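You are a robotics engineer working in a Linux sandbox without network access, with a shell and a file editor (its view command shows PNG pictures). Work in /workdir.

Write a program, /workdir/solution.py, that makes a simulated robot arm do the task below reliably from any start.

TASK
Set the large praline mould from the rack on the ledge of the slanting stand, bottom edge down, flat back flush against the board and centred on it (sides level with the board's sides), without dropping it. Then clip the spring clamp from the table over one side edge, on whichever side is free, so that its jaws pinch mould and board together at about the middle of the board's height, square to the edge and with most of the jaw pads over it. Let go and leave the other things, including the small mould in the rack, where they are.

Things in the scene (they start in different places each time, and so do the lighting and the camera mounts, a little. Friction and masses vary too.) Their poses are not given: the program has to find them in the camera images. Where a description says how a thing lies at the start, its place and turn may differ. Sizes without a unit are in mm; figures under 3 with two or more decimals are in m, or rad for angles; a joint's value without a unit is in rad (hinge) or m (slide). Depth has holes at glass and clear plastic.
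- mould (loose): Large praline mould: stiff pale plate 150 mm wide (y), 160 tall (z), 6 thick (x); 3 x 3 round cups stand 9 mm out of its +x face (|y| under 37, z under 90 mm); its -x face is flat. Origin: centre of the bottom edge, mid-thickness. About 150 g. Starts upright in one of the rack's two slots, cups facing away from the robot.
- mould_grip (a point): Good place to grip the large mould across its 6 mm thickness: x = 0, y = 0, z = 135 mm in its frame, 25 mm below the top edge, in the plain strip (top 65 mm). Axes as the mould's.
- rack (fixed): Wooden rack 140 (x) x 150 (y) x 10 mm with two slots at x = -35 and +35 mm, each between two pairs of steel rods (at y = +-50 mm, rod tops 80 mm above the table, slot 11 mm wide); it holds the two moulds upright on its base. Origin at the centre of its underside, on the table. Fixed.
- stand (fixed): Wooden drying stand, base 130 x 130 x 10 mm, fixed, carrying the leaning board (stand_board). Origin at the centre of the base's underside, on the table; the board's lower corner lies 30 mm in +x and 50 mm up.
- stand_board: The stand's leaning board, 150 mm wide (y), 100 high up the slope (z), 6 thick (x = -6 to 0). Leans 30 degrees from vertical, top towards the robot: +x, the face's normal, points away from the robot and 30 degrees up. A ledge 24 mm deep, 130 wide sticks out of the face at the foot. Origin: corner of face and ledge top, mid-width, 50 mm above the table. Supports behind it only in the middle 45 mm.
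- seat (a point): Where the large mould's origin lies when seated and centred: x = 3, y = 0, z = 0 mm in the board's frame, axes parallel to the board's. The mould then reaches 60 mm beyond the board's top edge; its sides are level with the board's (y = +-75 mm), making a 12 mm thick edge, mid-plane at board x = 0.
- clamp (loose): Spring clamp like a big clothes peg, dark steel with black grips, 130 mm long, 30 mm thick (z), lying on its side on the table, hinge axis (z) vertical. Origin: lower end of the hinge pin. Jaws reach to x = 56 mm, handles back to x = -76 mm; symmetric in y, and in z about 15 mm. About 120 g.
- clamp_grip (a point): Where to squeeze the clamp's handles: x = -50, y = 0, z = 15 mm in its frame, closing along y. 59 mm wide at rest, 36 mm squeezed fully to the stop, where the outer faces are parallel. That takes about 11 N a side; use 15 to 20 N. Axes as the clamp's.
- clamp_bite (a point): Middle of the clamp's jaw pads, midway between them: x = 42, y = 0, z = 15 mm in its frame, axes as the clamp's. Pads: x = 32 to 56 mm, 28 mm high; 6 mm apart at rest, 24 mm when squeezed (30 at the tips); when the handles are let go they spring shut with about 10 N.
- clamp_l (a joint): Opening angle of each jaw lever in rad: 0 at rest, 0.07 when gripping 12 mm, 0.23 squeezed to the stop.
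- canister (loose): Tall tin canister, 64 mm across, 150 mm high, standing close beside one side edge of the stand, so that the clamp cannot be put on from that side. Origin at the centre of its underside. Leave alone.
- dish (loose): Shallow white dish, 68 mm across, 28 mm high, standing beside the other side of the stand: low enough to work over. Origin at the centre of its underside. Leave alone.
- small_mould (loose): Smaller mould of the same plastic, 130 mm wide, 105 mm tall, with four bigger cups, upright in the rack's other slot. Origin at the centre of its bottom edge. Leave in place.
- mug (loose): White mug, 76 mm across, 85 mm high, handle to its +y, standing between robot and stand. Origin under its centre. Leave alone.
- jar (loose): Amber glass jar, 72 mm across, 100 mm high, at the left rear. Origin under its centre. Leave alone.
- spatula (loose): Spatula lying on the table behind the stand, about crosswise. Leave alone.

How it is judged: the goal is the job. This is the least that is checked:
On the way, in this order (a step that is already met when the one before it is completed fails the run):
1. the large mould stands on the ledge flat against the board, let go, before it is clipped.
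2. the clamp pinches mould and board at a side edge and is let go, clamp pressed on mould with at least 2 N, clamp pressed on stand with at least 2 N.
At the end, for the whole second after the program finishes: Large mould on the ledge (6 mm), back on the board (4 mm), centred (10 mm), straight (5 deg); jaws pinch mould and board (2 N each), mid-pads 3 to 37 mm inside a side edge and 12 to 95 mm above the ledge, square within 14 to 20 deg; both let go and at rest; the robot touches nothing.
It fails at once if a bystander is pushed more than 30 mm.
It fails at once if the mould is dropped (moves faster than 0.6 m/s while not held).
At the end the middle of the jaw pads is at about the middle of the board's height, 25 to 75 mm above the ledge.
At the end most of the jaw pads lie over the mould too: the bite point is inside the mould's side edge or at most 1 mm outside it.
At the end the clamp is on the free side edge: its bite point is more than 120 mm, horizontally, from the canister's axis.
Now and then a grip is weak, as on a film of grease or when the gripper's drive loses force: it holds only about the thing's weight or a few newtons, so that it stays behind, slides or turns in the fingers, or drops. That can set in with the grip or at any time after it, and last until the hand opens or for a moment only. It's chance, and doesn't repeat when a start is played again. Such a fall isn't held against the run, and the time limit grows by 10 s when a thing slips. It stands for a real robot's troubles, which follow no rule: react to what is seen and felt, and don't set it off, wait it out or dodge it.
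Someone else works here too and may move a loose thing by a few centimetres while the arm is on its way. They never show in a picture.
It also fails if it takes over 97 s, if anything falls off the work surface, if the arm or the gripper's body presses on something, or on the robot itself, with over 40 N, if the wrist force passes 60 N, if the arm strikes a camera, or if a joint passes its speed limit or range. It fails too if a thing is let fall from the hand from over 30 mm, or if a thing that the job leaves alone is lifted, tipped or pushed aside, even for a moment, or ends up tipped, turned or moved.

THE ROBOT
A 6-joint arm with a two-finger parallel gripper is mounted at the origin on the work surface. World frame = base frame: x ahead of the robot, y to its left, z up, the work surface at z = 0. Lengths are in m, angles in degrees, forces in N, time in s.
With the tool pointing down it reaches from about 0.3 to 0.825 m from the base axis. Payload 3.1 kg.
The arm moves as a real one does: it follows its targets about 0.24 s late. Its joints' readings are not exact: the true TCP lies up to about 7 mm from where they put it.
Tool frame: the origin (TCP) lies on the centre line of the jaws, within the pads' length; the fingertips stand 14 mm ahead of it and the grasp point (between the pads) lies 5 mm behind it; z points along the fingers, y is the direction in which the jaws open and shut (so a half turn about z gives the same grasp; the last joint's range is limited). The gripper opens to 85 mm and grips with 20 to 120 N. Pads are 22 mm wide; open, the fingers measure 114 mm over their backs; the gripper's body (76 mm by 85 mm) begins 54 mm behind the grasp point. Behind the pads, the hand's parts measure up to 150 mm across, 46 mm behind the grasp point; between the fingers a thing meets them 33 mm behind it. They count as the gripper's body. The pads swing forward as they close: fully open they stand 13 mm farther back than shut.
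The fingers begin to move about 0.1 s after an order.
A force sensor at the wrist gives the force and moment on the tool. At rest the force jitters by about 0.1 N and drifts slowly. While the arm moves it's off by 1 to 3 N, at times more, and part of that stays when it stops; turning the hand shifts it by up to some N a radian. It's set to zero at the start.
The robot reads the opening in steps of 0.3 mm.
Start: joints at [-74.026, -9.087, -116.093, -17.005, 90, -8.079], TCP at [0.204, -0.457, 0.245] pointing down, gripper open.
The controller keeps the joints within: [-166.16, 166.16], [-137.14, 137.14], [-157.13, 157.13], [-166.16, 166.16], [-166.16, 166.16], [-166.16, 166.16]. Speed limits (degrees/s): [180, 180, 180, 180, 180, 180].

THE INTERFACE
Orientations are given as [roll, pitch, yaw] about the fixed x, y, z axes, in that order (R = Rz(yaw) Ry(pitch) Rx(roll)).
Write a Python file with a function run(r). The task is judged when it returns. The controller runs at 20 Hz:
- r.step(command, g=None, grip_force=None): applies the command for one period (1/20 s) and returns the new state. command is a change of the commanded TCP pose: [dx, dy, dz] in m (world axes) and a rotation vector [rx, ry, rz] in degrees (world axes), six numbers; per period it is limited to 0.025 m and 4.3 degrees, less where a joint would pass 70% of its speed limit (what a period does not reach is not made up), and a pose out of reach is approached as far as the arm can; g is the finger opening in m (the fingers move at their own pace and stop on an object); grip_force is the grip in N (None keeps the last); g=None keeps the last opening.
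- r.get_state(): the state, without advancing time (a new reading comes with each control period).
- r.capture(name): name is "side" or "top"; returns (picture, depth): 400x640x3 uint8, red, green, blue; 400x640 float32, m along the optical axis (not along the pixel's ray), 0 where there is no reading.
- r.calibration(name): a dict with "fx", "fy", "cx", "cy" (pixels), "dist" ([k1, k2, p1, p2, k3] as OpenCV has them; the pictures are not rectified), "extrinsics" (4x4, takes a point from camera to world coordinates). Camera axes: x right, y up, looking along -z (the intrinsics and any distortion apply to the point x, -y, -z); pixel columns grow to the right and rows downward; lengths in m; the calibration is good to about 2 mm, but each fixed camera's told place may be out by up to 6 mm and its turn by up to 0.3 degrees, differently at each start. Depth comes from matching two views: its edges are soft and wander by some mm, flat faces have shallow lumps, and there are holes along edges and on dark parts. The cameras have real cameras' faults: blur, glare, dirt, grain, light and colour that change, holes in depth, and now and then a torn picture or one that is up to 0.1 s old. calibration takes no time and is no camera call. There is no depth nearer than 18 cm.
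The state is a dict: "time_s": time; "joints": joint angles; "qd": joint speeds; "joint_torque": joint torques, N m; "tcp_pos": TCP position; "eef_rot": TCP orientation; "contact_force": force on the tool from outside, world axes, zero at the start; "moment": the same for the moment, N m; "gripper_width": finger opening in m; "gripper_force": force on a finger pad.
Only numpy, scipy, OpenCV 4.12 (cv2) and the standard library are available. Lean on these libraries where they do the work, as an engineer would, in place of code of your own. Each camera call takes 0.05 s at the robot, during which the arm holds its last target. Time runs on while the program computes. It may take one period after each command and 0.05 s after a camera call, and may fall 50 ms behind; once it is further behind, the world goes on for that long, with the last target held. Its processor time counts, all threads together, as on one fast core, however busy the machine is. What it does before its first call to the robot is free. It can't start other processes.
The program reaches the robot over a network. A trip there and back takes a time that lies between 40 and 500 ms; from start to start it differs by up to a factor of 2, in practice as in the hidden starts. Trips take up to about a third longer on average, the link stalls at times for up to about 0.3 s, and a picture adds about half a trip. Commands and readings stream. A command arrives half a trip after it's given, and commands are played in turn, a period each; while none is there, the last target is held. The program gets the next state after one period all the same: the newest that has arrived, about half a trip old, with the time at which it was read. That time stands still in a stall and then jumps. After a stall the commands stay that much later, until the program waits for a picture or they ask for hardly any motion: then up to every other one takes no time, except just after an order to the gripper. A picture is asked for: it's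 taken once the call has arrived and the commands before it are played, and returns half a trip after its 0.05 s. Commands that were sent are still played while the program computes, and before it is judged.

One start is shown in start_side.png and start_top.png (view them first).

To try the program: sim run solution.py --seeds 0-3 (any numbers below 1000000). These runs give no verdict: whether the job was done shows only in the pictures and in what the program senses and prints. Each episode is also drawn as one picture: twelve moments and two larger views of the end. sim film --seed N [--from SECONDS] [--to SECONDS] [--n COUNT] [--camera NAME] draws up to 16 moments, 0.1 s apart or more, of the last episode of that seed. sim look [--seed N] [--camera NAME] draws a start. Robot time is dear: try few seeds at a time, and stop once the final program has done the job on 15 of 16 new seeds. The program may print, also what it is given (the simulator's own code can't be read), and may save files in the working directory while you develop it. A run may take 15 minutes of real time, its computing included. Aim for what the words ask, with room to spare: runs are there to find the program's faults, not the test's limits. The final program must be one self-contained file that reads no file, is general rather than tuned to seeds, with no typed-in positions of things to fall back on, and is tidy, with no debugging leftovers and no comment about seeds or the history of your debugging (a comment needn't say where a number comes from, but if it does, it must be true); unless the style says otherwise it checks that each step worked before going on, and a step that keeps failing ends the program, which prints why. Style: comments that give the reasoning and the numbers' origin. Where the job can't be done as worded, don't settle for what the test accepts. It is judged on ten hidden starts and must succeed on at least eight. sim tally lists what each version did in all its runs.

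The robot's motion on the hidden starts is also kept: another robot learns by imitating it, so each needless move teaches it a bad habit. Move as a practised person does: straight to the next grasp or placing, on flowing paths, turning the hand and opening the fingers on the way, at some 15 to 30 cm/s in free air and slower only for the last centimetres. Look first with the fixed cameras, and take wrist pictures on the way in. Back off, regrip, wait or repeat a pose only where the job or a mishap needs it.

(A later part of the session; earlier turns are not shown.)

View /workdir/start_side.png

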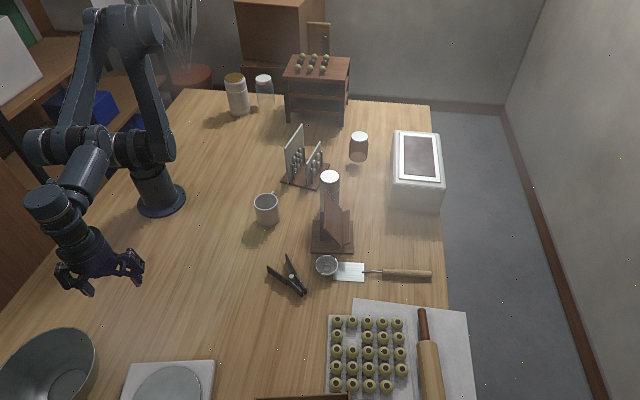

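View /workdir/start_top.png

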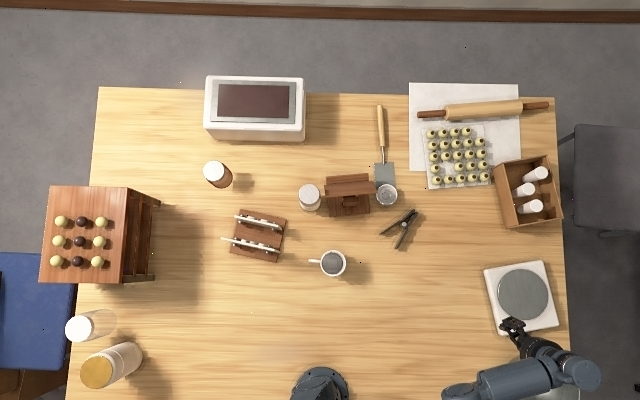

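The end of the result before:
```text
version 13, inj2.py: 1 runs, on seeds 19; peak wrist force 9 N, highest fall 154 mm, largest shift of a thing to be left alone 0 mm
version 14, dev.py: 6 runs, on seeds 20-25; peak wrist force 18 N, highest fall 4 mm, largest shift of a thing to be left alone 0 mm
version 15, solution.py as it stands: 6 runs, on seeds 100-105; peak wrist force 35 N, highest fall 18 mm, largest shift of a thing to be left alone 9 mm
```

```bash
cd /workdir && sim film --seed 100 --from 21 --to 27 --n 16 --camera side; sim film --seed 100 --from 21 --to 27 --n 16 --camera top; cat devtail.py lg.py; grep -n "#D" src.py
```

```text
picture: /workdir/pics/part_0_100.png
picture: /workdir/pics/part_1_100.png

import pickle as _p, traceback as _tb
_run = run
class _Proxy:
    def __init__(s, r): s.r=r; s.log=[]; s.pics=[]; s.notes=[]
    def step(s,c,g=None,grip_force=None):
        st=s.r.step(c,g,grip_force); s.log.append((np.array(c),g,st)); return st
    def get_state(s): return s.r.get_state()
    def calibration(s,n): return s.r.calibration(n)
    def capture(s,n):
        x=s.r.capture(n); s.pics.append((n,len(s.log),x,s.r.get_state())); return x
_P=[None]
def note(tag,*a,**k):
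    p=_P[0]; p.notes.append((tag,len(p.log),len(p.pics),k))
    print('%5.1f'%p.get_state()['time_s'],tag,*a)
def twist(T): return np.r_[T[:3,3],Rotation.from_matrix(T[:3,:3]).as_rotvec()]
def fmt(T): return (twist(T)*[1e3,1e3,1e3,57.3,57.3,57.3]).round(1)
def run(r):
    np.set_printoptions(suppress=True,precision=3,linewidth=150)
    p=_P[0]=_Proxy(r); s0=r.get_state()
    k='%05d'%(r.calibration('top')['extrinsics'][0,3]*1e5); print('id',k)
    try: _run(p)
    except Exception: _tb.print_exc(); print(_tb.format_exc())
    _p.dump(dict(log=p.log,pics=p.pics,notes=p.notes,s0=s0,cal={n:r.calibration(n) for n in('top','side')}),open('runs/%s.pkl'%k,'wb'))
import pickle,sys,numpy as np
from scipy.spatial.transform import Rotation as R
np.set_printoptions(suppress=True,precision=1,linewidth=200,floatmode='fixed')
d=pickle.load(open('runs/%s.pkl'%sys.argv[1],'rb')); p=d['s0']['tcp_pos'].copy()
for i,(c,g,s) in enumerate(d['log']):
    p+=c[:3]
    if float(sys.argv[2])<=s['time_s']<=float(sys.argv[3]) and i%int((sys.argv+[1])[4])==0:
        print('%.2f'%s['time_s'],'c',p*1e3,'e',(s['tcp_pos']-p)*1e3,'F',s['contact_force'],'M',s['moment']*100,'g %.0f %.1f %.1f'%((g or 0)*1e3,s['gripper_width']*1e3,s['gripper_force']),[n[0] for n in d['notes'] if n[1]==i+1] or '')
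711:        note('scene',fmt(self.stand)[[0,1,5]],fmt(self.mould)[[0,1,5]],fmt(self.clamp)[[0,1,5]],self.free_side,np.round([s1,s2,s3,s4],2),self.bite_height,S=self.stand,M=self.mould,K=self.clamp,Rk=rack,C=canister,cams=[c.pose for c in self.cameras.values()]) #D
740:        note('mould',fmt(inv(place)@mould),'%.2f'%contrast,mould_is_at(views, mould),T=mould,shape='MOULD') #D
805:            note('held',fmt(MOULD_GRIP@inv(tcp)@mould),'%.2f'%contrast,T=mould,shape='MOULD') #D
830:                    note(name,load,fmt(inv(self.seat)@arm.tcp@inv(self._g))) #D
855:            self._g=grip #D
861:                note('release',fmt(inv(self.seat)@arm.tcp@inv(grip))) #D
904:        note('lookout',np.round([o[0] for o in options],2)) #D
912:        note('clamp',fmt(inv(places[0])@clamp),'%.2f'%contrast,T=clamp,shape='CLAMP') #D
922:        note('onboard',fmt(inv(self.clip_pose(50)@BITE)@clamp@BITE),'%.2f'%contrast,(abs(gap) < 0.03).sum(),((gap > 0.03) & (gap < 1)).sum(),T=clamp,shape='CLAMP_BITING') #D
1003:                note('SLIPPED') #D
1004:            note('heldclamp',fmt(inv(BITE)@grip@inv(tcp)@clamp@BITE),'%.2f'%contrast,fmt(inv(clamp)@tcp)[:3],T=clamp,shape='CLAMP_SQUEEZED') #D
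```

View /workdir/pics/part_0_100.png

```bash
cd /workdir && sim run dev.py --seeds 100-101; sim tally | tail -1
```

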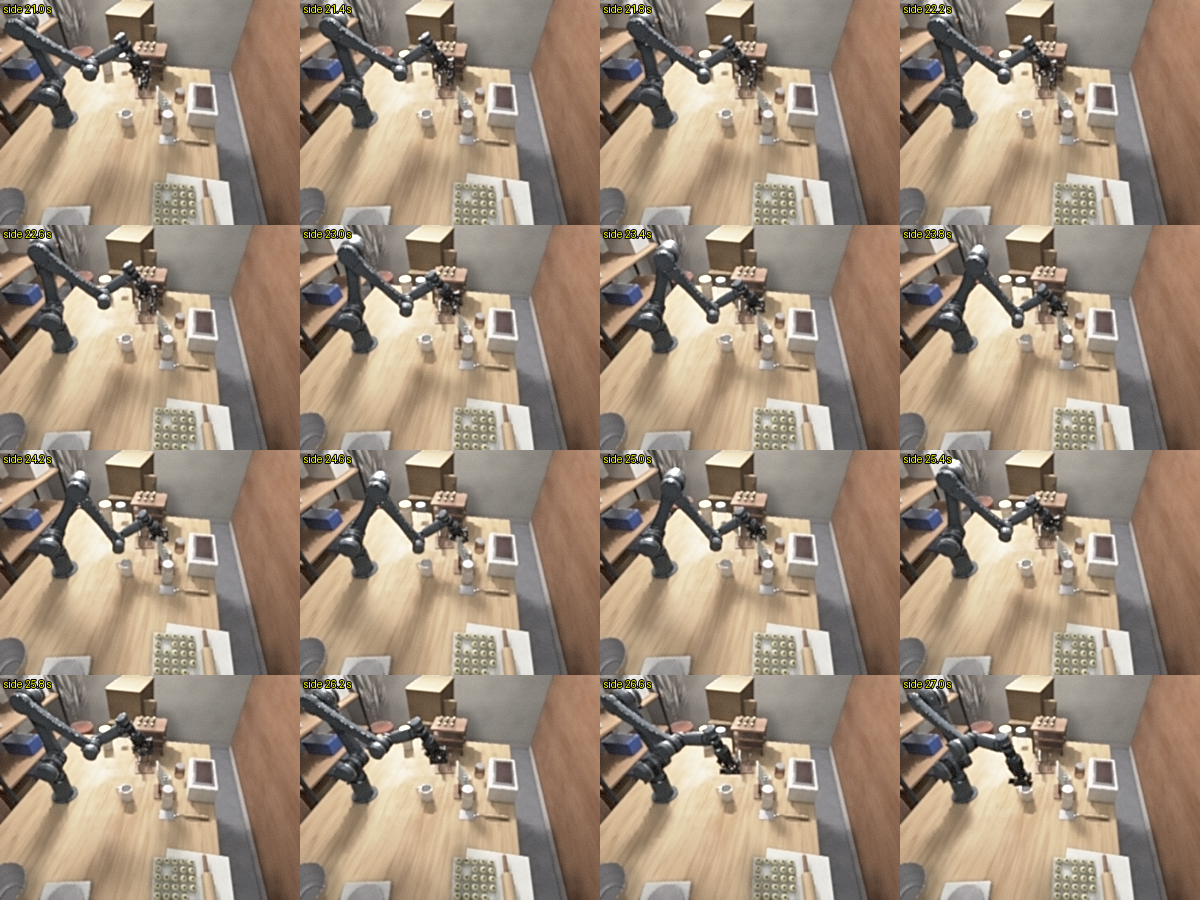

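```text
seed 100: ran (29.21 s, 0.71 s of it while the program computed)
  peaks (forces smoothed over 0.04 s; joint_speed as a share of its limit): {'wrist_N': 16.79, 'joint_speed': 0.27}
  printed:
    id 37691
      0.7 scene [626.5 117.1   7.6] [489.2 354.7  10.9] [ 361.6 -364.5 -145.6] 1.0 [0.95 0.84 0.57 0.24] 50.0
      5.0 mould [-0.7 23.2  0.1  0.   0.3 -0. ] 0.61 False
     10.1 held [ -5.7  -2.4 -10.5   0.3  -0.4  -0.3] 0.53
     12.3 board [ 0.694  0.236  0.81   0.011 -0.328  0.038] [-4.9  0.5 -1.6  0.   1.9  0. ]
     12.8 ledge [ 3.456  0.41   4.922  0.184 -1.677  0.077] [-6.3  0.6 -3.8  0.   1.9  0.1]
     12.8 release [-6.5  0.6 -4.1  0.   2.   0.1]
     13.1 lookout [0.17 0.37 0.34 0.29 0.14 0.26 0.26 0.45 0.47 0.26 0.23 0.26 0.23 0.23 0.23 0.47 0.5 ]
     16.5 mould [-0.9  2.1 -1.  -0.   0.5 -0. ] 0.53 True
     16.6 clamp [ 0.1 -0.4  0.   0.   0.  -0.8] 0.29
     22.8 heldclamp [ 9.4 -7.2 -2.7  0.   0.1 -0.2] 0.24 [-47.4   6.9  19.6]
     25.0 SLIPPED
     25.0 heldclamp [ -1.5   0.6   5.4  -0.4 -12.   -0.6] 0.31 [-44.2   5.2  32.6]
     26.4 heldclamp [ 2.4 -0.3  1.7 -0.   0.3 -0.2] 0.30 [-46.7   5.1  30.4]
     27.8 onboard [-0.3 -1.2 -1.1  0.  10.  -0. ] 0.29 112 16
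     27.9 mould [ 0.4  2.5 -0.3 -0.1 -0.  -0. ] 0.50 True
    Clipped 19 mm inside the edge and 49 mm above the ledge, 10 degrees off square.
seed 101: ran (25.67 s, 0.68 s of it while the program computed)
  peaks (forces smoothed over 0.04 s; joint_speed as a share of its limit): {'wrist_N': 23.88, 'joint_speed': 0.45}
  printed:
    id 36480
      0.6 scene [ 584.6 -100.3   -8.2] [ 433.2 -312.2  -11.2] [589.3 338.6  77.4] 1.0 [0.93 0.87 0.5  0.28] 50.0
      2.4 mould [ 0.1 -0.3  0.2 -0.1 -0.1 -0.1] 0.50 True
      7.6 held [-2.1 -2.  -0.8 -0.2 -0.2 -0.6] 0.54
      9.8 board [ 0.544 -0.294  1.367 -0.027 -0.275 -0.048] [-2.2  0.2  0.7 -0.   1.9  0. ]
     10.1 ledge [ 1.682 -0.442  5.111 -0.196 -1.174 -0.068] [-2.9  0.3 -0.2 -0.   1.7 -0. ]
     10.2 release [-2.9  0.4 -0.3 -0.   1.7 -0. ]
     10.7 lookout [0.32 0.43 0.71 0.23 0.23 0.66 0.67]
     14.1 mould [-1.   1.2 -0.4 -0.2  0.2  0.7] 0.51 True
     14.2 clamp [-0.3 -0.3  0.   0.   0.  -0.1] 0.27
     20.8 heldclamp [16.3 -0.9 -4.4 -0.1  0.5  0.3] 0.32 [-54.3   1.3  20.5]
     23.0 heldclamp [ 1.  -0.2 -0.4 -0.1 -0.2 -0.1] 0.26 [-55.2   1.3  21.3]
     24.3 onboard [ -4.9   0.2 -14.2   0.   10.6   0. ] 0.35 145 10
     24.3 mould [ 0.   1.  -0.2 -0.2 -0.1 -0. ] 0.50 True
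    Clipped 14 mm inside the edge and 36 mm above the ledge, 11 degrees off square.
seed 100 drawn, picture: /workdir/pics/film_57_100.png
seed 101 drawn, picture: /workdir/pics/film_57_101.png
2 run
version 16, dev.py: 2 runs, on seeds 100-101; peak wrist force 24 N, highest fall 0 mm, largest shift of a thing to be left alone 8 mm
```

```bash
cd /workdir && python lg.py 37691 0 28 4; cat show.py
```

```bash
cd /workdir && python lg.py 36480 13 25 3
```

```text
0.70 c [ 203.9 -454.5  240.8] e [-0.0 -0.3  0.2] F [-0.1 -0.0  0.0] M [-0.3  0.2 -0.6] g 45 85.4 0.0 
0.92 c [ 208.1 -442.5  240.3] e [ -4.2 -12.3   0.7] F [-0.1  0.0  0.1] M [-1.0  0.8  0.2] g 45 77.8 0.0 
1.12 c [ 221.5 -403.8  238.7] e [-17.7 -50.2   6.9] F [ 0.3 -0.8  1.1] M [-4.6 -1.0  0.8] g 45 49.1 0.0 
1.32 c [ 237.2 -358.6  236.8] e [-25.0 -72.7   9.6] F [ 1.4 -0.4 -1.2] M [-2.7 -1.3  0.6] g 45 45.0 0.0 
1.52 c [ 252.8 -313.4  234.9] e [-25.3 -76.7  10.8] F [1.3 1.0 0.8] M [0.9 1.9 0.1] g 45 45.0 0.0 
1.71 c [ 268.4 -268.3  233.0] e [-26.4 -81.5  11.3] F [-2.0 -0.3 -0.0] M [ 0.7  0.8 -1.2] g 45 45.0 0.0 
1.93 c [ 284.0 -223.2  231.1] e [-24.7 -77.9  11.4] F [ 1.1 -1.4 -0.0] M [1.1 0.9 0.0] g 45 45.0 0.0 
2.11 c [ 299.6 -178.2  229.2] e [-25.6 -81.6  11.5] F [-0.2 -0.5  0.0] M [0.6 1.6 0.2] g 45 45.0 0.0 
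2.31 c [ 315.2 -133.1  227.3] e [-25.2 -81.6  11.5] F [-1.8  0.0  0.4] M [1.0 0.4 0.1] g 45 45.0 0.0 
2.52 c [330.9 -88.2 225.4] e [-25.4 -83.5  11.6] F [ 0.3  0.2 -0.3] M [1.5 1.3 0.8] g 45 45.0 0.0 
2.73 c [346.5 -43.2 223.5] e [-26.2 -85.8  11.6] F [-0.5 -0.7  1.0] M [ 0.2  2.2 -0.6] g 45 45.0 0.0 
2.92 c [362.3   1.7 221.6] e [-28.3 -87.8  11.5] F [-0.8 -0.6  0.6] M [1.0 2.7 0.6] g 45 45.0 0.0 
3.11 c [378.0  46.7 219.7] e [-30.8 -89.4   8.4] F [ 1.2 -0.8  1.6] M [ 1.4  1.6 -1.2] g 45 45.0 0.0 
3.31 c [393.8  91.7 217.8] e [-32.1 -89.7   6.9] F [ 0.6  1.6 -0.6] M [0.0 1.6 1.2] g 45 45.0 0.0 
3.52 c [409.7 136.7 215.9] e [-31.2 -86.4   7.0] F [1.0 0.9 1.0] M [ 0.6  1.4 -0.6] g 45 45.0 0.0 
3.73 c [425.5 181.7 214.0] e [-31.5 -86.7   7.4] F [-0.5 -0.1  0.8] M [-0.3  1.0 -0.5] g 45 45.0 0.0 
3.90 c [441.4 226.8 212.1] e [-33.8 -92.6   7.9] F [-1.5  1.0  0.8] M [ 0.5 -0.1  0.3] g 45 45.0 0.0 
4.12 c [457.2 271.8 210.2] e [-32.0 -87.2   7.9] F [-0.2  1.7  0.1] M [0.3 0.7 0.3] g 45 45.0 0.0 
4.32 c [473.0 316.8 208.3] e [-32.7 -89.0   8.2] F [0.5 0.5 1.1] M [-0.4  0.6  0.7] g 45 45.0 0.0 
4.51 c [484.7 349.9 206.9] e [-29.3 -79.0   7.9] F [ 1.6  0.6 -0.8] M [0.0 0.6 0.4] g 45 45.0 0.0 
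4.72 c [487.0 356.4 206.7] e [-15.5 -39.0   6.1] F [-0.2 -0.3 -0.4] M [2.3 0.5 0.1] g 45 45.0 0.0 ['mould']
5.15 c [487.0 356.4 202.7] e [-1.7 -2.4  9.1] F [-0.3  0.1  0.3] M [0.7 0.5 0.1] g 45 45.0 0.0 
5.36 c [487.0 356.4 182.7] e [-0.6 -2.0 26.8] F [-1.2  0.3  0.4] M [-0.1  0.4  0.2] g 45 45.0 0.0 
5.56 c [486.9 356.4 155.6] e [ 1.6 -0.9 44.8] F [-0.8 -0.4  1.6] M [0.4 0.8 0.1] g 45 45.0 0.0 
5.76 c [486.9 356.4 135.6] e [ 0.9 -1.4 40.8] F [ 0.3 -0.1  0.4] M [ 0.9  1.6 -0.1] g 45 45.0 0.0 
5.93 c [486.9 356.4 131.7] e [ 0.7 -1.5 23.8] F [-0.1 -0.2  0.5] M [-1.0  0.2  0.8] g 45 45.0 0.0 
6.15 c [486.9 356.4 131.7] e [ 0.3 -1.8  9.0] F [-0.7 -0.5  0.7] M [-0.3  1.1  0.2] g 0 45.0 0.0 
6.36 c [486.9 356.4 131.7] e [ 0.2 -1.9  5.6] F [-0.3  0.1  0.3] M [ 0.8  1.4 -0.5] g 0 24.3 0.0 
6.56 c [486.9 356.4 131.8] e [ 0.7 -2.5  5.0] F [0.2 0.2 1.0] M [ 13.6 -12.4   5.3] g 0 5.7 21.8 
6.75 c [486.9 356.4 144.1] e [ 0.7 -2.5 -7.3] F [ 0.3 -0.1  1.4] M [10.8 -9.6  8.9] g 0 5.7 22.0 
6.94 c [487.0 356.4 183.7] e [  0.1  -2.7 -46.8] F [5.6 3.8 0.2] M [  87.5 -149.3   24.7] g 0 5.7 24.0 
7.16 c [487.0 356.4 229.9] e [  1.6  -9.0 -74.0] F [ 9.9 -5.2 -5.6] M [  18.1 -208.4   23.0] g 0 5.7 26.3 
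7.35 c [487.7 349.9 276.0] e [  1.3  -1.5 -82.0] F [ 2.8  0.5 -5.0] M [  27.0 -122.3   14.0] g 0 5.7 24.0 
7.55 c [491.2 316.3 310.0] e [ -3.2  32.8 -71.5] F [ 0.8  1.0 -0.8] M [-0.9 -1.7 -0.6] g 0 5.7 21.5 
7.75 c [495.9 270.8 316.7] e [-10.0  69.7 -34.1] F [-2.7  3.1 -2.9] M [57.9 41.2  3.4] g 0 5.7 21.5 
7.95 c [500.7 225.2 316.7] e [-9.5 78.3 -7.4] F [0.3 0.3 0.6] M [-1.0 12.9 -0.1] g 0 5.7 21.6 
8.16 c [505.4 179.6 316.7] e [-8.9 79.7 -0.9] F [-1.0  0.4 -1.0] M [-4.3 23.1  0.9] g 0 5.7 21.6 
8.36 c [510.3 136.9 315.9] e [-8.2 76.7  1.2] F [-0.2 -3.2 -0.9] M [-9.2 31.5 -0.5] g 0 5.7 21.6 
8.54 c [521.6 119.1 299.7] e [-14.6  53.4  17.4] F [ 1.0  0.1 -0.9] M [-10.3  41.1  -1.4] g 0 5.7 21.6 
8.74 c [542.4 121.0 263.5] e [-28.4  13.9  50.4] F [-1.4 -1.5 -1.0] M [-9.4 50.2 -0.7] g 0 5.7 21.5 
8.95 c [564.0 123.9 225.7] e [-34.8  -4.7  66.9] F [-0.9 -0.3  0.0] M [-10.7  51.3  -2.1] g 0 5.7 21.6 
9.16 c [576.9 125.6 203.2] e [-28.6  -7.3  50.4] F [-2.1  0.2 -2.1] M [-7.6 48.3 -0.1] g 0 5.7 21.6 
9.35 c [578.3 125.8 200.7] e [-14.2  -6.3  20.1] F [ 0.5 -0.2 -3.2] M [-7.2 52.2  0.1] g 0 5.7 21.6 
9.55 c [578.3 125.8 200.7] e [-5.3 -5.5  5.1] F [-0.0 -0.2 -2.6] M [-7.1 54.7  0.8] g 0 5.7 21.6 
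9.75 c [578.3 125.8 200.7] e [-1.1 -4.6  4.4] F [-0.7 -0.1 -1.7] M [-7.9 51.9 -0.5] g 0 5.7 21.6 ['held']
10.34 c [582.0 124.3 194.8] e [-3.8 -0.5 10.3] F [-0.9 -0.1 -1.6] M [-7.9 53.2  0.0] g 0 5.7 21.6 
10.53 c [591.3 120.7 180.0] e [-11.5   3.3  23.1] F [-0.6 -0.0 -0.6] M [-8.0 53.0  0.4] g 0 5.7 21.6 
10.73 c [595.0 119.2 174.0] e [-9.0  4.5 19.6] F [-1.7  0.4 -0.7] M [-6.4 51.7  0.3] g 0 5.7 21.6 
10.93 c [594.6 119.2 172.7] e [-2.4  0.8 10.4] F [-0.5 -0.2 -1.0] M [-8.4 50.7  0.1] g 0 5.7 21.6 
11.14 c [594.2 119.1 171.3] e [-0.0 -1.0  7.5] F [-0.8  0.1 -1.6] M [-7.0 49.1 -0.2] g 0 5.7 21.6 
11.32 c [593.9 119.1 169.9] e [ 0.3 -1.6  6.4] F [-0.8  0.2 -1.7] M [-8.0 48.3  0.4] g 0 5.7 21.6 
11.54 c [593.5 119.0 168.6] e [ 1.0 -1.7  7.1] F [-0.5  0.5 -1.5] M [-6.7 48.8  0.3] g 0 5.7 21.6 
11.73 c [593.2 119.0 167.2] e [ 1.8 -1.7  8.3] F [-0.4  0.1 -1.7] M [-6.4 49.6 -0.3] g 0 5.7 21.6 
11.94 c [592.8 118.9 165.8] e [ 1.6 -1.8  8.1] F [-0.4  0.1 -1.6] M [-7.1 50.0 -0.3] g 0 5.7 21.6 
12.14 c [592.4 118.9 164.5] e [ 0.9 -1.8  7.2] F [-0.7 -0.2 -1.2] M [-6.4 49.6  0.3] g 0 5.7 21.6 
12.33 c [592.1 118.8 163.1] e [ 0.9 -1.7  7.5] F [-0.1 -0.1 -0.8] M [-7.3 19.6  3.7] g 0 5.7 21.6 ['board']
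12.53 c [593.8 119.1 163.0] e [-1.1 -2.0  6.7] F [1.0 0.4 0.8] M [ -3.8 -28.7   7.7] g 0 5.7 21.7 
12.74 c [594.3 119.1 162.1] e [-1.4 -2.0  6.2] F [2.7 0.2 3.2] M [   7.9 -100.6    6.6] g 0 5.7 23.7 
12.93 c [593.7 119.0 163.2] e [-0.7 -1.9  3.7] F [3.0 0.5 4.6] M [  12.4 -147.2    6.0] g 85 5.7 28.6 
13.13 c [593.7 119.0 163.2] e [-0.7 -2.2  2.5] F [-0.5 -0.2  0.4] M [-5.3 33.3 -0.5] g 85 17.7 0.0 ['lookout']
13.34 c [589.0 118.5 172.3] e [ 3.9 -1.7 -7.1] F [-0.5 -0.3 -1.2] M [-4.6 36.1 -1.3] g 85 48.9 0.0 
13.54 c [570.8 116.3 207.4] e [ 21.7   0.5 -38.7] F [ 0.5 -0.0 -0.8] M [-3.9 34.7 -0.1] g 85 77.5 0.0 
13.74 c [549.9 107.8 242.5] e [ 33.6   7.5 -49.8] F [ 0.1  0.3 -0.2] M [-4.3 32.2  0.5] g 85 84.9 0.0 
13.94 c [531.5  75.0 251.7] e [ 34.5  35.8 -24.0] F [ 0.1  0.3 -0.1] M [-1.7 31.8  1.5] g 85 84.9 0.0 
14.09 c [512.9  31.3 251.7] e [37.6 73.4 -4.0] F [-0.5  2.6  0.5] M [13.8 34.5  9.4] g 85 84.9 0.0 
14.34 c [494.3 -12.5 251.7] e [34.1 73.4  6.5] F [-1.6  0.5 -0.7] M [-3.1 28.7  0.9] g 85 84.9 0.0 
14.54 c [475.7 -56.3 251.7] e [36.0 78.8  7.5] F [-1.2 -0.8  0.1] M [-1.3 26.3  0.3] g 85 84.9 0.0 
14.74 c [ 457.2 -100.1  251.7] e [36.5 79.9  7.4] F [0.3 0.9 0.2] M [-1.9 22.5  0.3] g 85 84.9 0.0 
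14.93 c [ 438.6 -143.9  251.5] e [35.9 84.4  2.3] F [-1.1  2.3  1.6] M [-2.0 22.4  0.6] g 85 84.9 0.0 
15.13 c [ 420.1 -187.8  239.0] e [35.6 83.1 14.9] F [-1.8 -1.0 -0.5] M [-0.7 18.0  0.3] g 85 84.9 0.0 
15.34 c [ 401.6 -231.6  198.8] e [35.5 81.9 54.3] F [-0.6  0.2  1.5] M [ 1.0 13.5  1.5] g 85 84.9 0.0 
15.54 c [ 383.2 -275.3  151.8] e [36.1 82.8 83.0] F [-0.3 -0.4 -0.9] M [ 4.2 14.8  1.9] g 85 84.9 0.0 
15.74 c [ 369.6 -307.6  105.0] e [34.1 70.0 95.2] F [-2.1  0.5  1.1] M [ 1.0 10.1  1.3] g 85 84.9 0.0 
15.94 c [ 366.9 -313.9   70.4] e [20.1 34.1 84.6] F [-0.7  1.1  0.9] M [-0.9  5.4  0.4] g 85 84.9 0.0 
16.13 c [ 366.9 -313.9   63.7] e [ 6.2  5.3 48.3] F [-2.9 -1.3 -0.1] M [-8.7  8.4  0.3] g 85 84.9 0.0 ['mould', 'clamp']
16.80 c [ 382.8 -329.8   61.1] e [-15.6  13.6   7.9] F [-1.5  0.8 -0.0] M [2.2 2.8 1.6] g 85 84.9 0.0 
17.01 c [ 391.7 -338.7   48.0] e [-19.8  17.8  17.2] F [-1.2  1.5  0.7] M [0.9 1.0 1.2] g 85 84.9 0.0 
17.22 c [ 391.7 -338.7   30.2] e [-8.9  5.2 33.6] F [-0.8  0.9  0.8] M [-1.0  1.9  1.1] g 85 84.9 0.0 
17.40 c [ 391.7 -338.7   13.5] e [-3.1 -0.1 39.8] F [-1.6  0.5  0.3] M [0.5 2.9 0.9] g 85 84.9 0.0 
17.61 c [ 391.7 -338.7    6.0] e [-0.7 -1.6 30.7] F [-1.9  1.4  0.1] M [2.6 2.1 1.1] g 85 84.9 0.0 
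17.80 c [ 391.7 -338.7    6.2] e [ 0.1 -2.1 15.9] F [-1.4  2.0  1.3] M [1.6 2.1 2.6] g 0 84.9 0.0 
18.01 c [ 391.7 -338.7   11.7] e [ 0.3 -2.3  1.7] F [-2.1  1.5  0.2] M [2.3 1.4 1.2] g 0 84.9 0.0 
18.21 c [ 391.7 -338.7   11.7] e [ 0.3 -2.2  0.7] F [-2.2  1.6  0.3] M [12.3  8.0  1.8] g 0 58.7 0.3 
18.41 c [ 391.7 -338.7   11.8] e [ 3.1 -0.9  3.9] F [-2.8  2.1  8.8] M [35.2 40.6 -5.0] g 0 36.0 21.4 
18.62 c [ 391.7 -338.7   24.0] e [ 2.8 -0.4 -8.2] F [-0.5 -0.8  3.5] M [-30.1 -31.7   2.6] g 0 35.8 20.0 
18.82 c [ 391.7 -338.6   63.1] e [  1.8   0.6 -45.7] F [-2.0  1.0 -1.4] M [ 5.4 -1.6  1.7] g 0 35.8 19.8 
19.01 c [ 394.3 -326.2  108.8] e [ -2.5 -12.2 -74.0] F [-1.9  1.1 -0.9] M [ 2.2 -1.5  1.5] g 0 35.8 19.8 
19.20 c [ 402.8 -286.4  154.5] e [-12.1 -50.8 -85.6] F [-1.2  1.8 -1.2] M [ 1.2 -3.4  1.0] g 0 35.8 19.8 
19.41 c [ 412.6 -239.9  200.2] e [-20.6 -84.6 -84.1] F [-1.4 -0.3 -0.9] M [ 4.6 -1.2  0.7] g 0 35.8 19.8 
19.62 c [ 422.4 -193.4  239.4] e [-19.4 -94.0 -72.1] F [-1.3  1.9 -3.7] M [2.3 3.7 1.2] g 0 35.8 19.8 
19.82 c [ 432.3 -146.9  251.5] e [-19.4 -95.3 -40.2] F [-2.7  0.5  1.0] M [3.6 9.2 1.3] g 0 35.8 19.9 
20.01 c [ 442.1 -100.5  251.7] e [-19.1 -97.6  -7.7] F [-2.6  0.6  2.0] M [ 2.6 10.2  2.1] g 0 35.8 19.9 
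20.21 c [452.0 -54.1 251.7] e [-20.4 -96.6   2.2] F [-1.8  1.1 -2.2] M [ 4.2 16.7  1.1] g 0 35.8 19.9 
20.42 c [461.9  -7.7 251.7] e [-19.4 -95.0   4.9] F [-1.0  1.1 -2.2] M [ 2.5 19.9  1.7] g 0 35.8 19.9 
20.61 c [471.8  38.8 251.7] e [-19.1 -96.8   5.4] F [-0.2  0.4 -3.9] M [ 0.7 22.3  0.8] g 0 35.8 19.9 
20.81 c [481.8  85.2 251.7] e [-18.4 -96.7   7.9] F [ 0.0  2.2 -2.8] M [ 1.7 27.6 -0.2] g 0 35.8 19.9 
21.02 c [491.7 131.6 251.7] e [-17.4 -95.1   8.2] F [-0.4  0.1 -1.9] M [ 0.7 32.7  0.2] g 0 35.8 19.9 
21.21 c [501.7 178.1 251.7] e [-18.6 -97.3   5.8] F [-1.9 -0.5 -0.3] M [ 1.0 33.9  0.7] g 0 35.8 19.9 
21.42 c [511.1 221.6 251.7] e [-18.5 -93.0   3.3] F [-0.7  1.9 -3.1] M [-0.0 38.4 -0.1] g 0 35.8 20.0 
21.58 c [520.7 241.8 242.2] e [-19.5 -74.2  13.1] F [-1.3  0.2  0.8] M [-1.9 39.6  0.9] g 0 35.8 20.0 
21.81 c [535.1 244.6 217.3] e [-25.2 -29.2  37.2] F [-1.3  0.0 -1.6] M [-0.0 42.4  0.5] g 0 35.8 20.0 
22.02 c [535.6 244.7 216.6] e [-13.5  -8.7  22.1] F [-1.0 -0.1  0.2] M [ 0.0 45.4  1.0] g 0 35.8 20.0 
22.21 c [535.6 244.7 216.6] e [-5.0 -4.0  8.6] F [-0.2  0.3 -1.5] M [-0.9 46.8  1.0] g 0 35.8 20.0 
22.84 c [535.9 245.1 216.5] e [-0.5 -2.3  4.6] F [-0.6  0.0 -1.1] M [-1.3 48.3 -0.0] g 0 35.8 20.0 
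23.03 c [545.7 255.4 209.9] e [-10.1 -12.4  11.1] F [-0.7 -0.2 -1.1] M [-3.3 48.2 -0.6] g 0 35.8 20.0 
23.24 c [558.2 257.4 188.6] e [-17.1  -8.6  29.7] F [-0.5  0.5 -0.6] M [-0.4 45.7  0.3] g 0 35.8 20.0 
23.43 c [572.4 259.3 163.8] e [-21.5  -5.6  41.3] F [-2.1 -0.5 -0.3] M [-2.6 45.6 -1.5] g 0 35.8 20.0 
23.62 c [586.6 261.2 138.9] e [-24.3  -3.2  46.0] F [ 0.5 -0.7 -2.6] M [ 0.0 46.4 -0.5] g 0 35.8 20.0 
23.84 c [600.8 263.0 114.2] e [-23.6  -2.6  44.8] F [-0.0  0.7 -1.8] M [-0.9 46.9 -0.7] g 0 35.8 20.0 
24.03 c [611.2 264.4  95.9] e [-20.5  -1.9  39.3] F [-0.2  0.2 -1.5] M [-1.6 47.2  0.1] g 0 35.8 20.0 
24.24 c [613.2 264.7  92.3] e [-9.6 -0.5 19.4] F [ 0.1 -0.6 -0.5] M [-0.7 47.2  0.0] g 0 35.8 20.0 
24.44 c [613.2 264.7  92.3] e [-3.0 -0.5  8.0] F [ 0.1 -0.6 -1.5] M [-1.2 47.6  0.1] g 0 35.8 20.0 
25.07 c [613.1 264.6  92.5] e [ 0.1 -1.9  4.4] F [-0.6  0.1 -1.2] M [-1.7 46.6  1.0] g 0 35.8 20.0 
25.27 c [608.8 262.1  98.6] e [ 4.5  0.9 -1.6] F [-0.5  0.2 -1.4] M [-1.4 47.8  1.2] g 0 35.8 20.0 
25.47 c [605.8 260.4 102.8] e [ 6.8  2.2 -5.3] F [-0.2  0.4 -2.4] M [-4.9 49.3  1.9] g 0 35.8 20.0 
25.68 c [605.8 260.4 102.8] e [ 4.3 -2.5 -0.9] F [-1.4  0.6 -1.3] M [-14.2  46.7   0.9] g 0 35.8 20.0 
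25.87 c [605.8 260.4 102.8] e [ 3.5 -6.6  1.7] F [-0.7  0.8 -1.9] M [-16.5  44.1   1.9] g 0 35.8 20.0 
26.50 c [605.8 260.4 102.8] e [ 0.1 -2.0  4.5] F [-0.3 -0.1 -1.7] M [-19.7  43.0   1.4] g 64 35.8 20.0 
26.70 c [605.8 260.4 102.8] e [-0.2 -2.3  4.0] F [-1.5  0.1 -2.6] M [-36.7  60.5   2.7] g 64 51.6 0.9 
26.89 c [602.8 258.7 108.3] e [ 3.1 -0.5 -0.5] F [-0.1 -0.0 -0.3] M [-19.0  32.0  -1.1] g 64 63.9 0.0 
27.10 c [585.0 248.2 140.8] e [ 19.5   9.8 -29.9] F [ 1.0  0.1 -0.4] M [-19.3  32.7  -1.5] g 64 63.9 0.0 
27.30 c [567.2 237.8 173.4] e [ 27.1  15.2 -43.1] F [-1.8  0.7 -1.5] M [-18.5  33.4   0.2] g 64 63.9 0.0 
import dev as vis,sys
from dev import *
from t1 import crop
import pickle
def load(k):
    d=pickle.load(open('runs/%s.pkl'%k,'rb'))
    sc=[n for n in d['notes'] if n[0]=='scene'][0][3]
    cams={n:Camera(d['cal'][n]) for n in('top','side')}
    for c,T in zip(cams.values(),sc['cams']): c.pose=T
    return d,sc,cams
if __name__=='__main__':
  rows=[]
  for k in sys.argv[1:]:
    d,sc,cams=load(k); cols=[]
    for tag,nl,npic,kw in d['notes']:
        if 'shape' not in kw: continue
        sh=getattr(vis,kw['shape']); col=[]
        for n in ('top','side'):
            x=[p for p in d['pics'][:npic] if p[0]==n][-1][2]
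            im=crop(View(cams[n],*x),x[0],[(sh,kw['T'])],apply(kw['T'],sh.mids.mean(0)),40,4); cv2.putText(im,k+tag,(3,15),0,.5,(0,0,255),1); col.append(im)
        cols.append(np.vstack(col))
    rows.append(np.hstack(cols))
  W=max(r.shape[1] for r in rows)
  cv2.imwrite('pics/s.png',np.vstack([np.pad(r,((0,0),(0,W-r.shape[1]),(0,0))) for r in rows]))
```

```text
13.12 c [528.4 340.1 116.6] e [  -5.7 -132.4  123.9] F [-0.3 -0.5 -0.3] M [ 0.2 12.7  3.6] g 85 84.9 0.0 
13.27 c [529.1 351.9  84.3] e [  -5.0 -109.2  128.8] F [ 0.1  0.4 -0.9] M [ 1.5 10.1  5.1] g 85 84.9 0.0 
13.43 c [529.1 352.8  66.7] e [ -2.3 -73.0 112.6] F [ 0.6 -0.1  1.5] M [0.3 6.0 3.3] g 85 84.9 0.0 
13.57 c [529.1 352.8  63.7] e [ -0.3 -42.7  83.3] F [ 2.1 -2.4  0.7] M [1.8 3.4 3.1] g 85 84.9 0.0 ['mould', 'clamp']
14.36 c [535.6 346.4  63.6] e [-6.7  4.6  5.2] F [ 1.1  0.0 -0.0] M [-0.4  2.9  4.5] g 85 84.9 0.0 
14.50 c [558.1 323.9  61.1] e [-28.6  27.2   7.3] F [ 0.8  0.2 -0.1] M [-1.0  3.4  4.0] g 85 84.9 0.0 
14.66 c [576.4 305.6  52.2] e [-36.5  36.9  16.1] F [-0.7  0.9  0.8] M [1.0 5.1 3.7] g 85 84.9 0.0 
14.80 c [578.7 303.2  39.1] e [-20.4  20.5  25.5] F [ 0.1  1.2 -0.6] M [-0.3  0.8  3.6] g 85 84.9 0.0 
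14.96 c [578.7 303.2  25.8] e [-3.8 -1.6 28.3] F [ 2.7  2.3 -0.6] M [-1.9 -1.2  3.5] g 85 84.9 0.0 
15.11 c [578.7 303.2  13.5] e [-0.0 -3.6 29.6] F [ 0.8 -0.4  1.2] M [-11.4  12.7  -2.4] g 85 84.9 0.0 
15.26 c [578.7 303.2   6.8] e [ 0.3 -3.2 23.2] F [-0.0 -0.7  1.2] M [-13.9  14.5  -4.2] g 85 84.9 0.0 
15.40 c [578.7 303.2   5.7] e [ 1.1 -2.8 15.3] F [-3.4 -1.9  5.6] M [-39.7  17.4 -22.9] g 85 84.9 0.0 
15.55 c [578.7 303.2   9.7] e [ 0.1 -2.6  3.4] F [-0.8 -1.2 -0.0] M [-21.5  22.2  -9.1] g 0 84.9 0.0 
15.71 c [578.7 303.2  11.7] e [ 0.3 -2.0  0.5] F [0.9 0.3 0.1] M [2.4 7.9 3.3] g 0 68.2 0.1 
15.86 c [578.7 303.2  11.7] e [ 2.1 -2.2  2.9] F [ 1.0 -2.4 12.4] M [-48.1   4.2   0.5] g 0 46.1 11.4 
16.01 c [578.7 303.2  12.6] e [ 1.9 -1.6  2.7] F [-1.9 -1.6 10.3] M [-19.8  71.5   4.9] g 0 35.5 20.8 
16.15 c [578.7 303.2  24.0] e [ 1.9 -1.6 -8.6] F [ 0.6 -0.5  8.2] M [-5.4 14.7  1.7] g 0 35.5 20.0 
16.31 c [578.7 303.2  51.9] e [ -0.0  -2.2 -36.0] F [ 1.7  0.9 -1.1] M [ 3.8 -3.3  1.8] g 0 35.5 19.8 
16.46 c [578.7 303.2  86.0] e [ -0.6  -2.8 -56.2] F [ 0.2  0.8 -0.4] M [-6.7  2.9  3.6] g 0 35.2 20.1 
16.61 c [578.7 303.2 120.3] e [ -1.3  -3.0 -65.7] F [-0.0  0.2 -0.7] M [-7.3  4.1  3.4] g 0 35.2 20.1 
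16.75 c [578.4 302.0 154.5] e [ -0.2  -1.5 -69.9] F [-0.3 -0.1 -1.3] M [-6.5  3.5  3.3] g 0 35.2 20.1 
16.89 c [576.4 294.7 188.8] e [  2.0   5.9 -72.7] F [ 1.3  1.0 -2.7] M [-5.3  2.2  3.1] g 0 35.2 20.1 
17.06 c [572.9 281.3 222.2] e [  4.1  18.7 -68.2] F [ 1.2  0.8 -1.5] M [-4.6  1.7  3.2] g 0 35.2 20.1 
17.20 c [569.0 266.7 245.1] e [  4.9  28.8 -58.7] F [ 2.3  1.1 -0.0] M [-3.4  3.1  2.8] g 0 35.2 20.1 
17.36 c [565.1 252.1 251.5] e [  5.8  34.0 -29.4] F [ 1.8 -0.7 -2.6] M [-4.8  8.0  3.9] g 0 35.2 20.2 
17.50 c [561.2 237.5 251.7] e [ 7.2 37.2 -5.5] F [ 1.6  1.7 -0.8] M [-2.5  4.2  0.5] g 0 35.2 20.1 
17.66 c [557.3 222.9 251.7] e [ 5.6 35.9  2.2] F [ 1.0  0.6 -1.8] M [-3.3  7.4 -0.7] g 0 35.2 20.2 
17.80 c [553.4 208.3 251.7] e [ 6.0 36.7  5.0] F [ 0.6  0.5 -0.1] M [-2.2  9.1 -1.4] g 0 35.2 20.2 
17.95 c [549.5 193.7 251.7] e [ 6.2 36.7  5.9] F [-1.3 -0.7 -3.4] M [-0.1 10.1 -3.1] g 0 35.2 20.2 
18.10 c [545.6 179.2 251.7] e [ 6.4 36.6  6.2] F [-0.7 -0.6 -2.7] M [ 1.9 13.7 -4.1] g 0 35.2 20.2 
18.26 c [541.7 164.6 251.7] e [ 6.2 36.8  6.3] F [-1.5  0.0 -1.4] M [ 2.0 14.7 -4.9] g 0 35.2 20.2 
18.41 c [537.8 150.0 251.7] e [ 6.3 37.3  6.4] F [-0.6 -1.4 -1.2] M [ 5.2 15.6 -7.2] g 0 35.2 20.1 
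18.54 c [533.9 135.4 251.7] e [ 7.0 38.8  6.5] F [-0.2 -3.8 -2.3] M [ 8.7 19.8 -9.1] g 0 35.2 20.1 
18.70 c [530.0 120.8 251.7] e [ 7.1 38.0  6.6] F [-0.4 -2.5 -0.9] M [11.7 22.1 -8.9] g 0 35.2 20.1 
18.86 c [526.1 106.2 251.7] e [ 7.2 37.1  6.7] F [-2.0 -4.3 -2.0] M [13.4 26.0 -9.9] g 0 35.2 20.1 
18.99 c [522.3  91.6 251.7] e [ 7.9 38.5  6.7] F [ 0.4 -2.5 -1.8] M [16.5 28.4 -9.6] g 0 35.2 20.1 
19.15 c [518.4  77.1 251.7] e [ 8.0 37.0  6.9] F [-1.3 -4.9 -0.7] M [ 18.2  31.3 -10.3] g 0 35.2 20.1 
19.30 c [514.6  62.9 251.7] e [ 8.2 36.4  6.9] F [-0.4 -4.0 -1.8] M [ 19.0  36.6 -10.2] g 0 35.2 20.0 
19.45 c [512.4  53.1 251.0] e [ 6.8 31.6  7.7] F [-0.2 -4.2 -0.2] M [ 19.5  40.5 -10.6] g 0 35.2 20.0 
19.60 c [521.3  49.0 234.2] e [-5.4 22.3 24.4] F [-0.2 -3.3  0.0] M [ 18.5  44.5 -10.6] g 0 35.2 20.0 
19.76 c [530.9  47.5 217.4] e [-14.3  14.1  40.5] F [-0.7 -4.3  0.3] M [19.6 45.4 -9.1] g 0 35.2 20.0 
19.91 c [531.3  47.5 216.6] e [-7.7  9.2 26.8] F [ 1.6 -4.0 -1.0] M [21.9 47.0 -8.8] g 0 35.2 20.0 
20.05 c [531.3  47.5 216.6] e [-3.0  6.3 15.0] F [ 1.2 -3.5 -1.5] M [21.6 46.8 -6.9] g 0 35.2 20.0 
20.20 c [531.3  47.5 216.6] e [-0.9  3.2  9.1] F [ 0.7 -3.5 -1.3] M [22.5 48.0 -7.5] g 0 35.2 20.0 
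20.35 c [531.3  47.5 216.6] e [-0.1  0.5  6.5] F [ 0.9 -3.8 -1.1] M [21.6 48.0 -8.1] g 0 35.2 20.0 
20.88 c [532.4  51.0 216.1] e [-0.8 -5.4  5.5] F [ 0.6 -3.8 -1.0] M [23.3 47.0 -6.7] g 0 35.2 20.0 
21.03 c [538.8  63.3 209.8] e [ -7.2 -18.0  11.3] F [ 0.3 -4.5 -0.6] M [23.7 47.5 -7.1] g 0 35.2 20.0 
21.18 c [547.8  62.6 194.4] e [-16.0 -16.2  21.4] F [ 0.0 -4.1 -1.5] M [ 22.2  53.4 -11.3] g 0 35.2 20.0 
21.32 c [558.6  60.9 175.6] e [-20.4  -5.0  34.8] F [ 0.4 -4.9 -0.8] M [24.4 44.0 -7.9] g 0 35.2 20.0 
21.48 c [569.4  59.1 156.7] e [-23.0   1.6  40.2] F [ 1.1 -4.2 -2.5] M [22.9 45.8 -9.3] g 0 35.2 20.0 
21.62 c [580.2  57.4 137.7] e [-23.8   3.2  42.0] F [ 1.0 -4.7 -0.8] M [22.6 46.2 -8.7] g 0 35.2 20.0 
21.77 c [591.0  55.6 118.8] e [-24.7   5.2  43.7] F [ 1.0 -3.2 -0.5] M [25.2 46.7 -8.3] g 0 35.2 20.0 
21.86 c [600.9  54.0 101.5] e [-28.1   6.0  49.6] F [ 0.5 -2.5  0.1] M [22.8 46.8 -7.7] g 0 35.2 20.0 
22.08 c [606.4  53.2  92.0] e [-17.9   4.4  31.3] F [ 0.4 -3.1 -0.5] M [24.0 48.2 -8.1] g 0 35.2 20.0 
22.23 c [607.3  53.0  90.4] e [-10.8   3.3  18.7] F [ 0.9 -3.0 -1.3] M [23.6 47.5 -7.2] g 0 35.2 20.0 
22.38 c [607.3  53.0  90.4] e [-5.1  2.1  8.8] F [ 1.1 -4.5 -1.5] M [24.4 48.0 -7.1] g 0 35.2 20.0 
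22.52 c [607.3  53.0  90.4] e [-1.9  0.1  5.7] F [ 0.5 -3.6 -1.1] M [23.2 46.0 -7.7] g 0 35.2 20.0 
23.08 c [607.3  53.0  90.4] e [-0.1 -2.0  4.5] F [ 0.7 -3.9 -1.1] M [24.0 46.5 -8.4] g 64 35.2 20.0 
23.23 c [607.3  53.0  90.4] e [-0.1 -2.0  4.5] F [ 0.4 -4.3 -0.9] M [ 20.9  46.2 -11.0] g 64 44.8 6.9 
23.38 c [606.2  53.2  92.4] e [ 1.2 -2.2  2.9] F [ 0.7 -3.9  0.8] M [16.6 31.7 -7.0] g 64 63.9 0.0 
23.54 c [595.9  54.8 110.3] e [ 11.4  -3.9 -15.2] F [ 0.5 -4.0 -0.0] M [ 16.2  38.6 -10.0] g 64 63.9 0.0 
23.69 c [579.4  57.5 139.1] e [ 26.1  -6.9 -37.9] F [ 2.0 -4.5 -0.6] M [16.7 35.2 -9.1] g 64 63.9 0.0 
23.84 c [565.9  59.7 162.7] e [ 30.3  -9.6 -43.6] F [-0.5 -4.1 -0.2] M [15.0 37.1 -8.7] g 64 63.9 0.0 
23.98 c [562.7  60.2 168.3] e [ 22.2  -9.5 -26.5] F [-0.6 -3.7  1.1] M [13.4 36.5 -9.5] g 64 63.9 0.0 ['onboard', 'mould']
```

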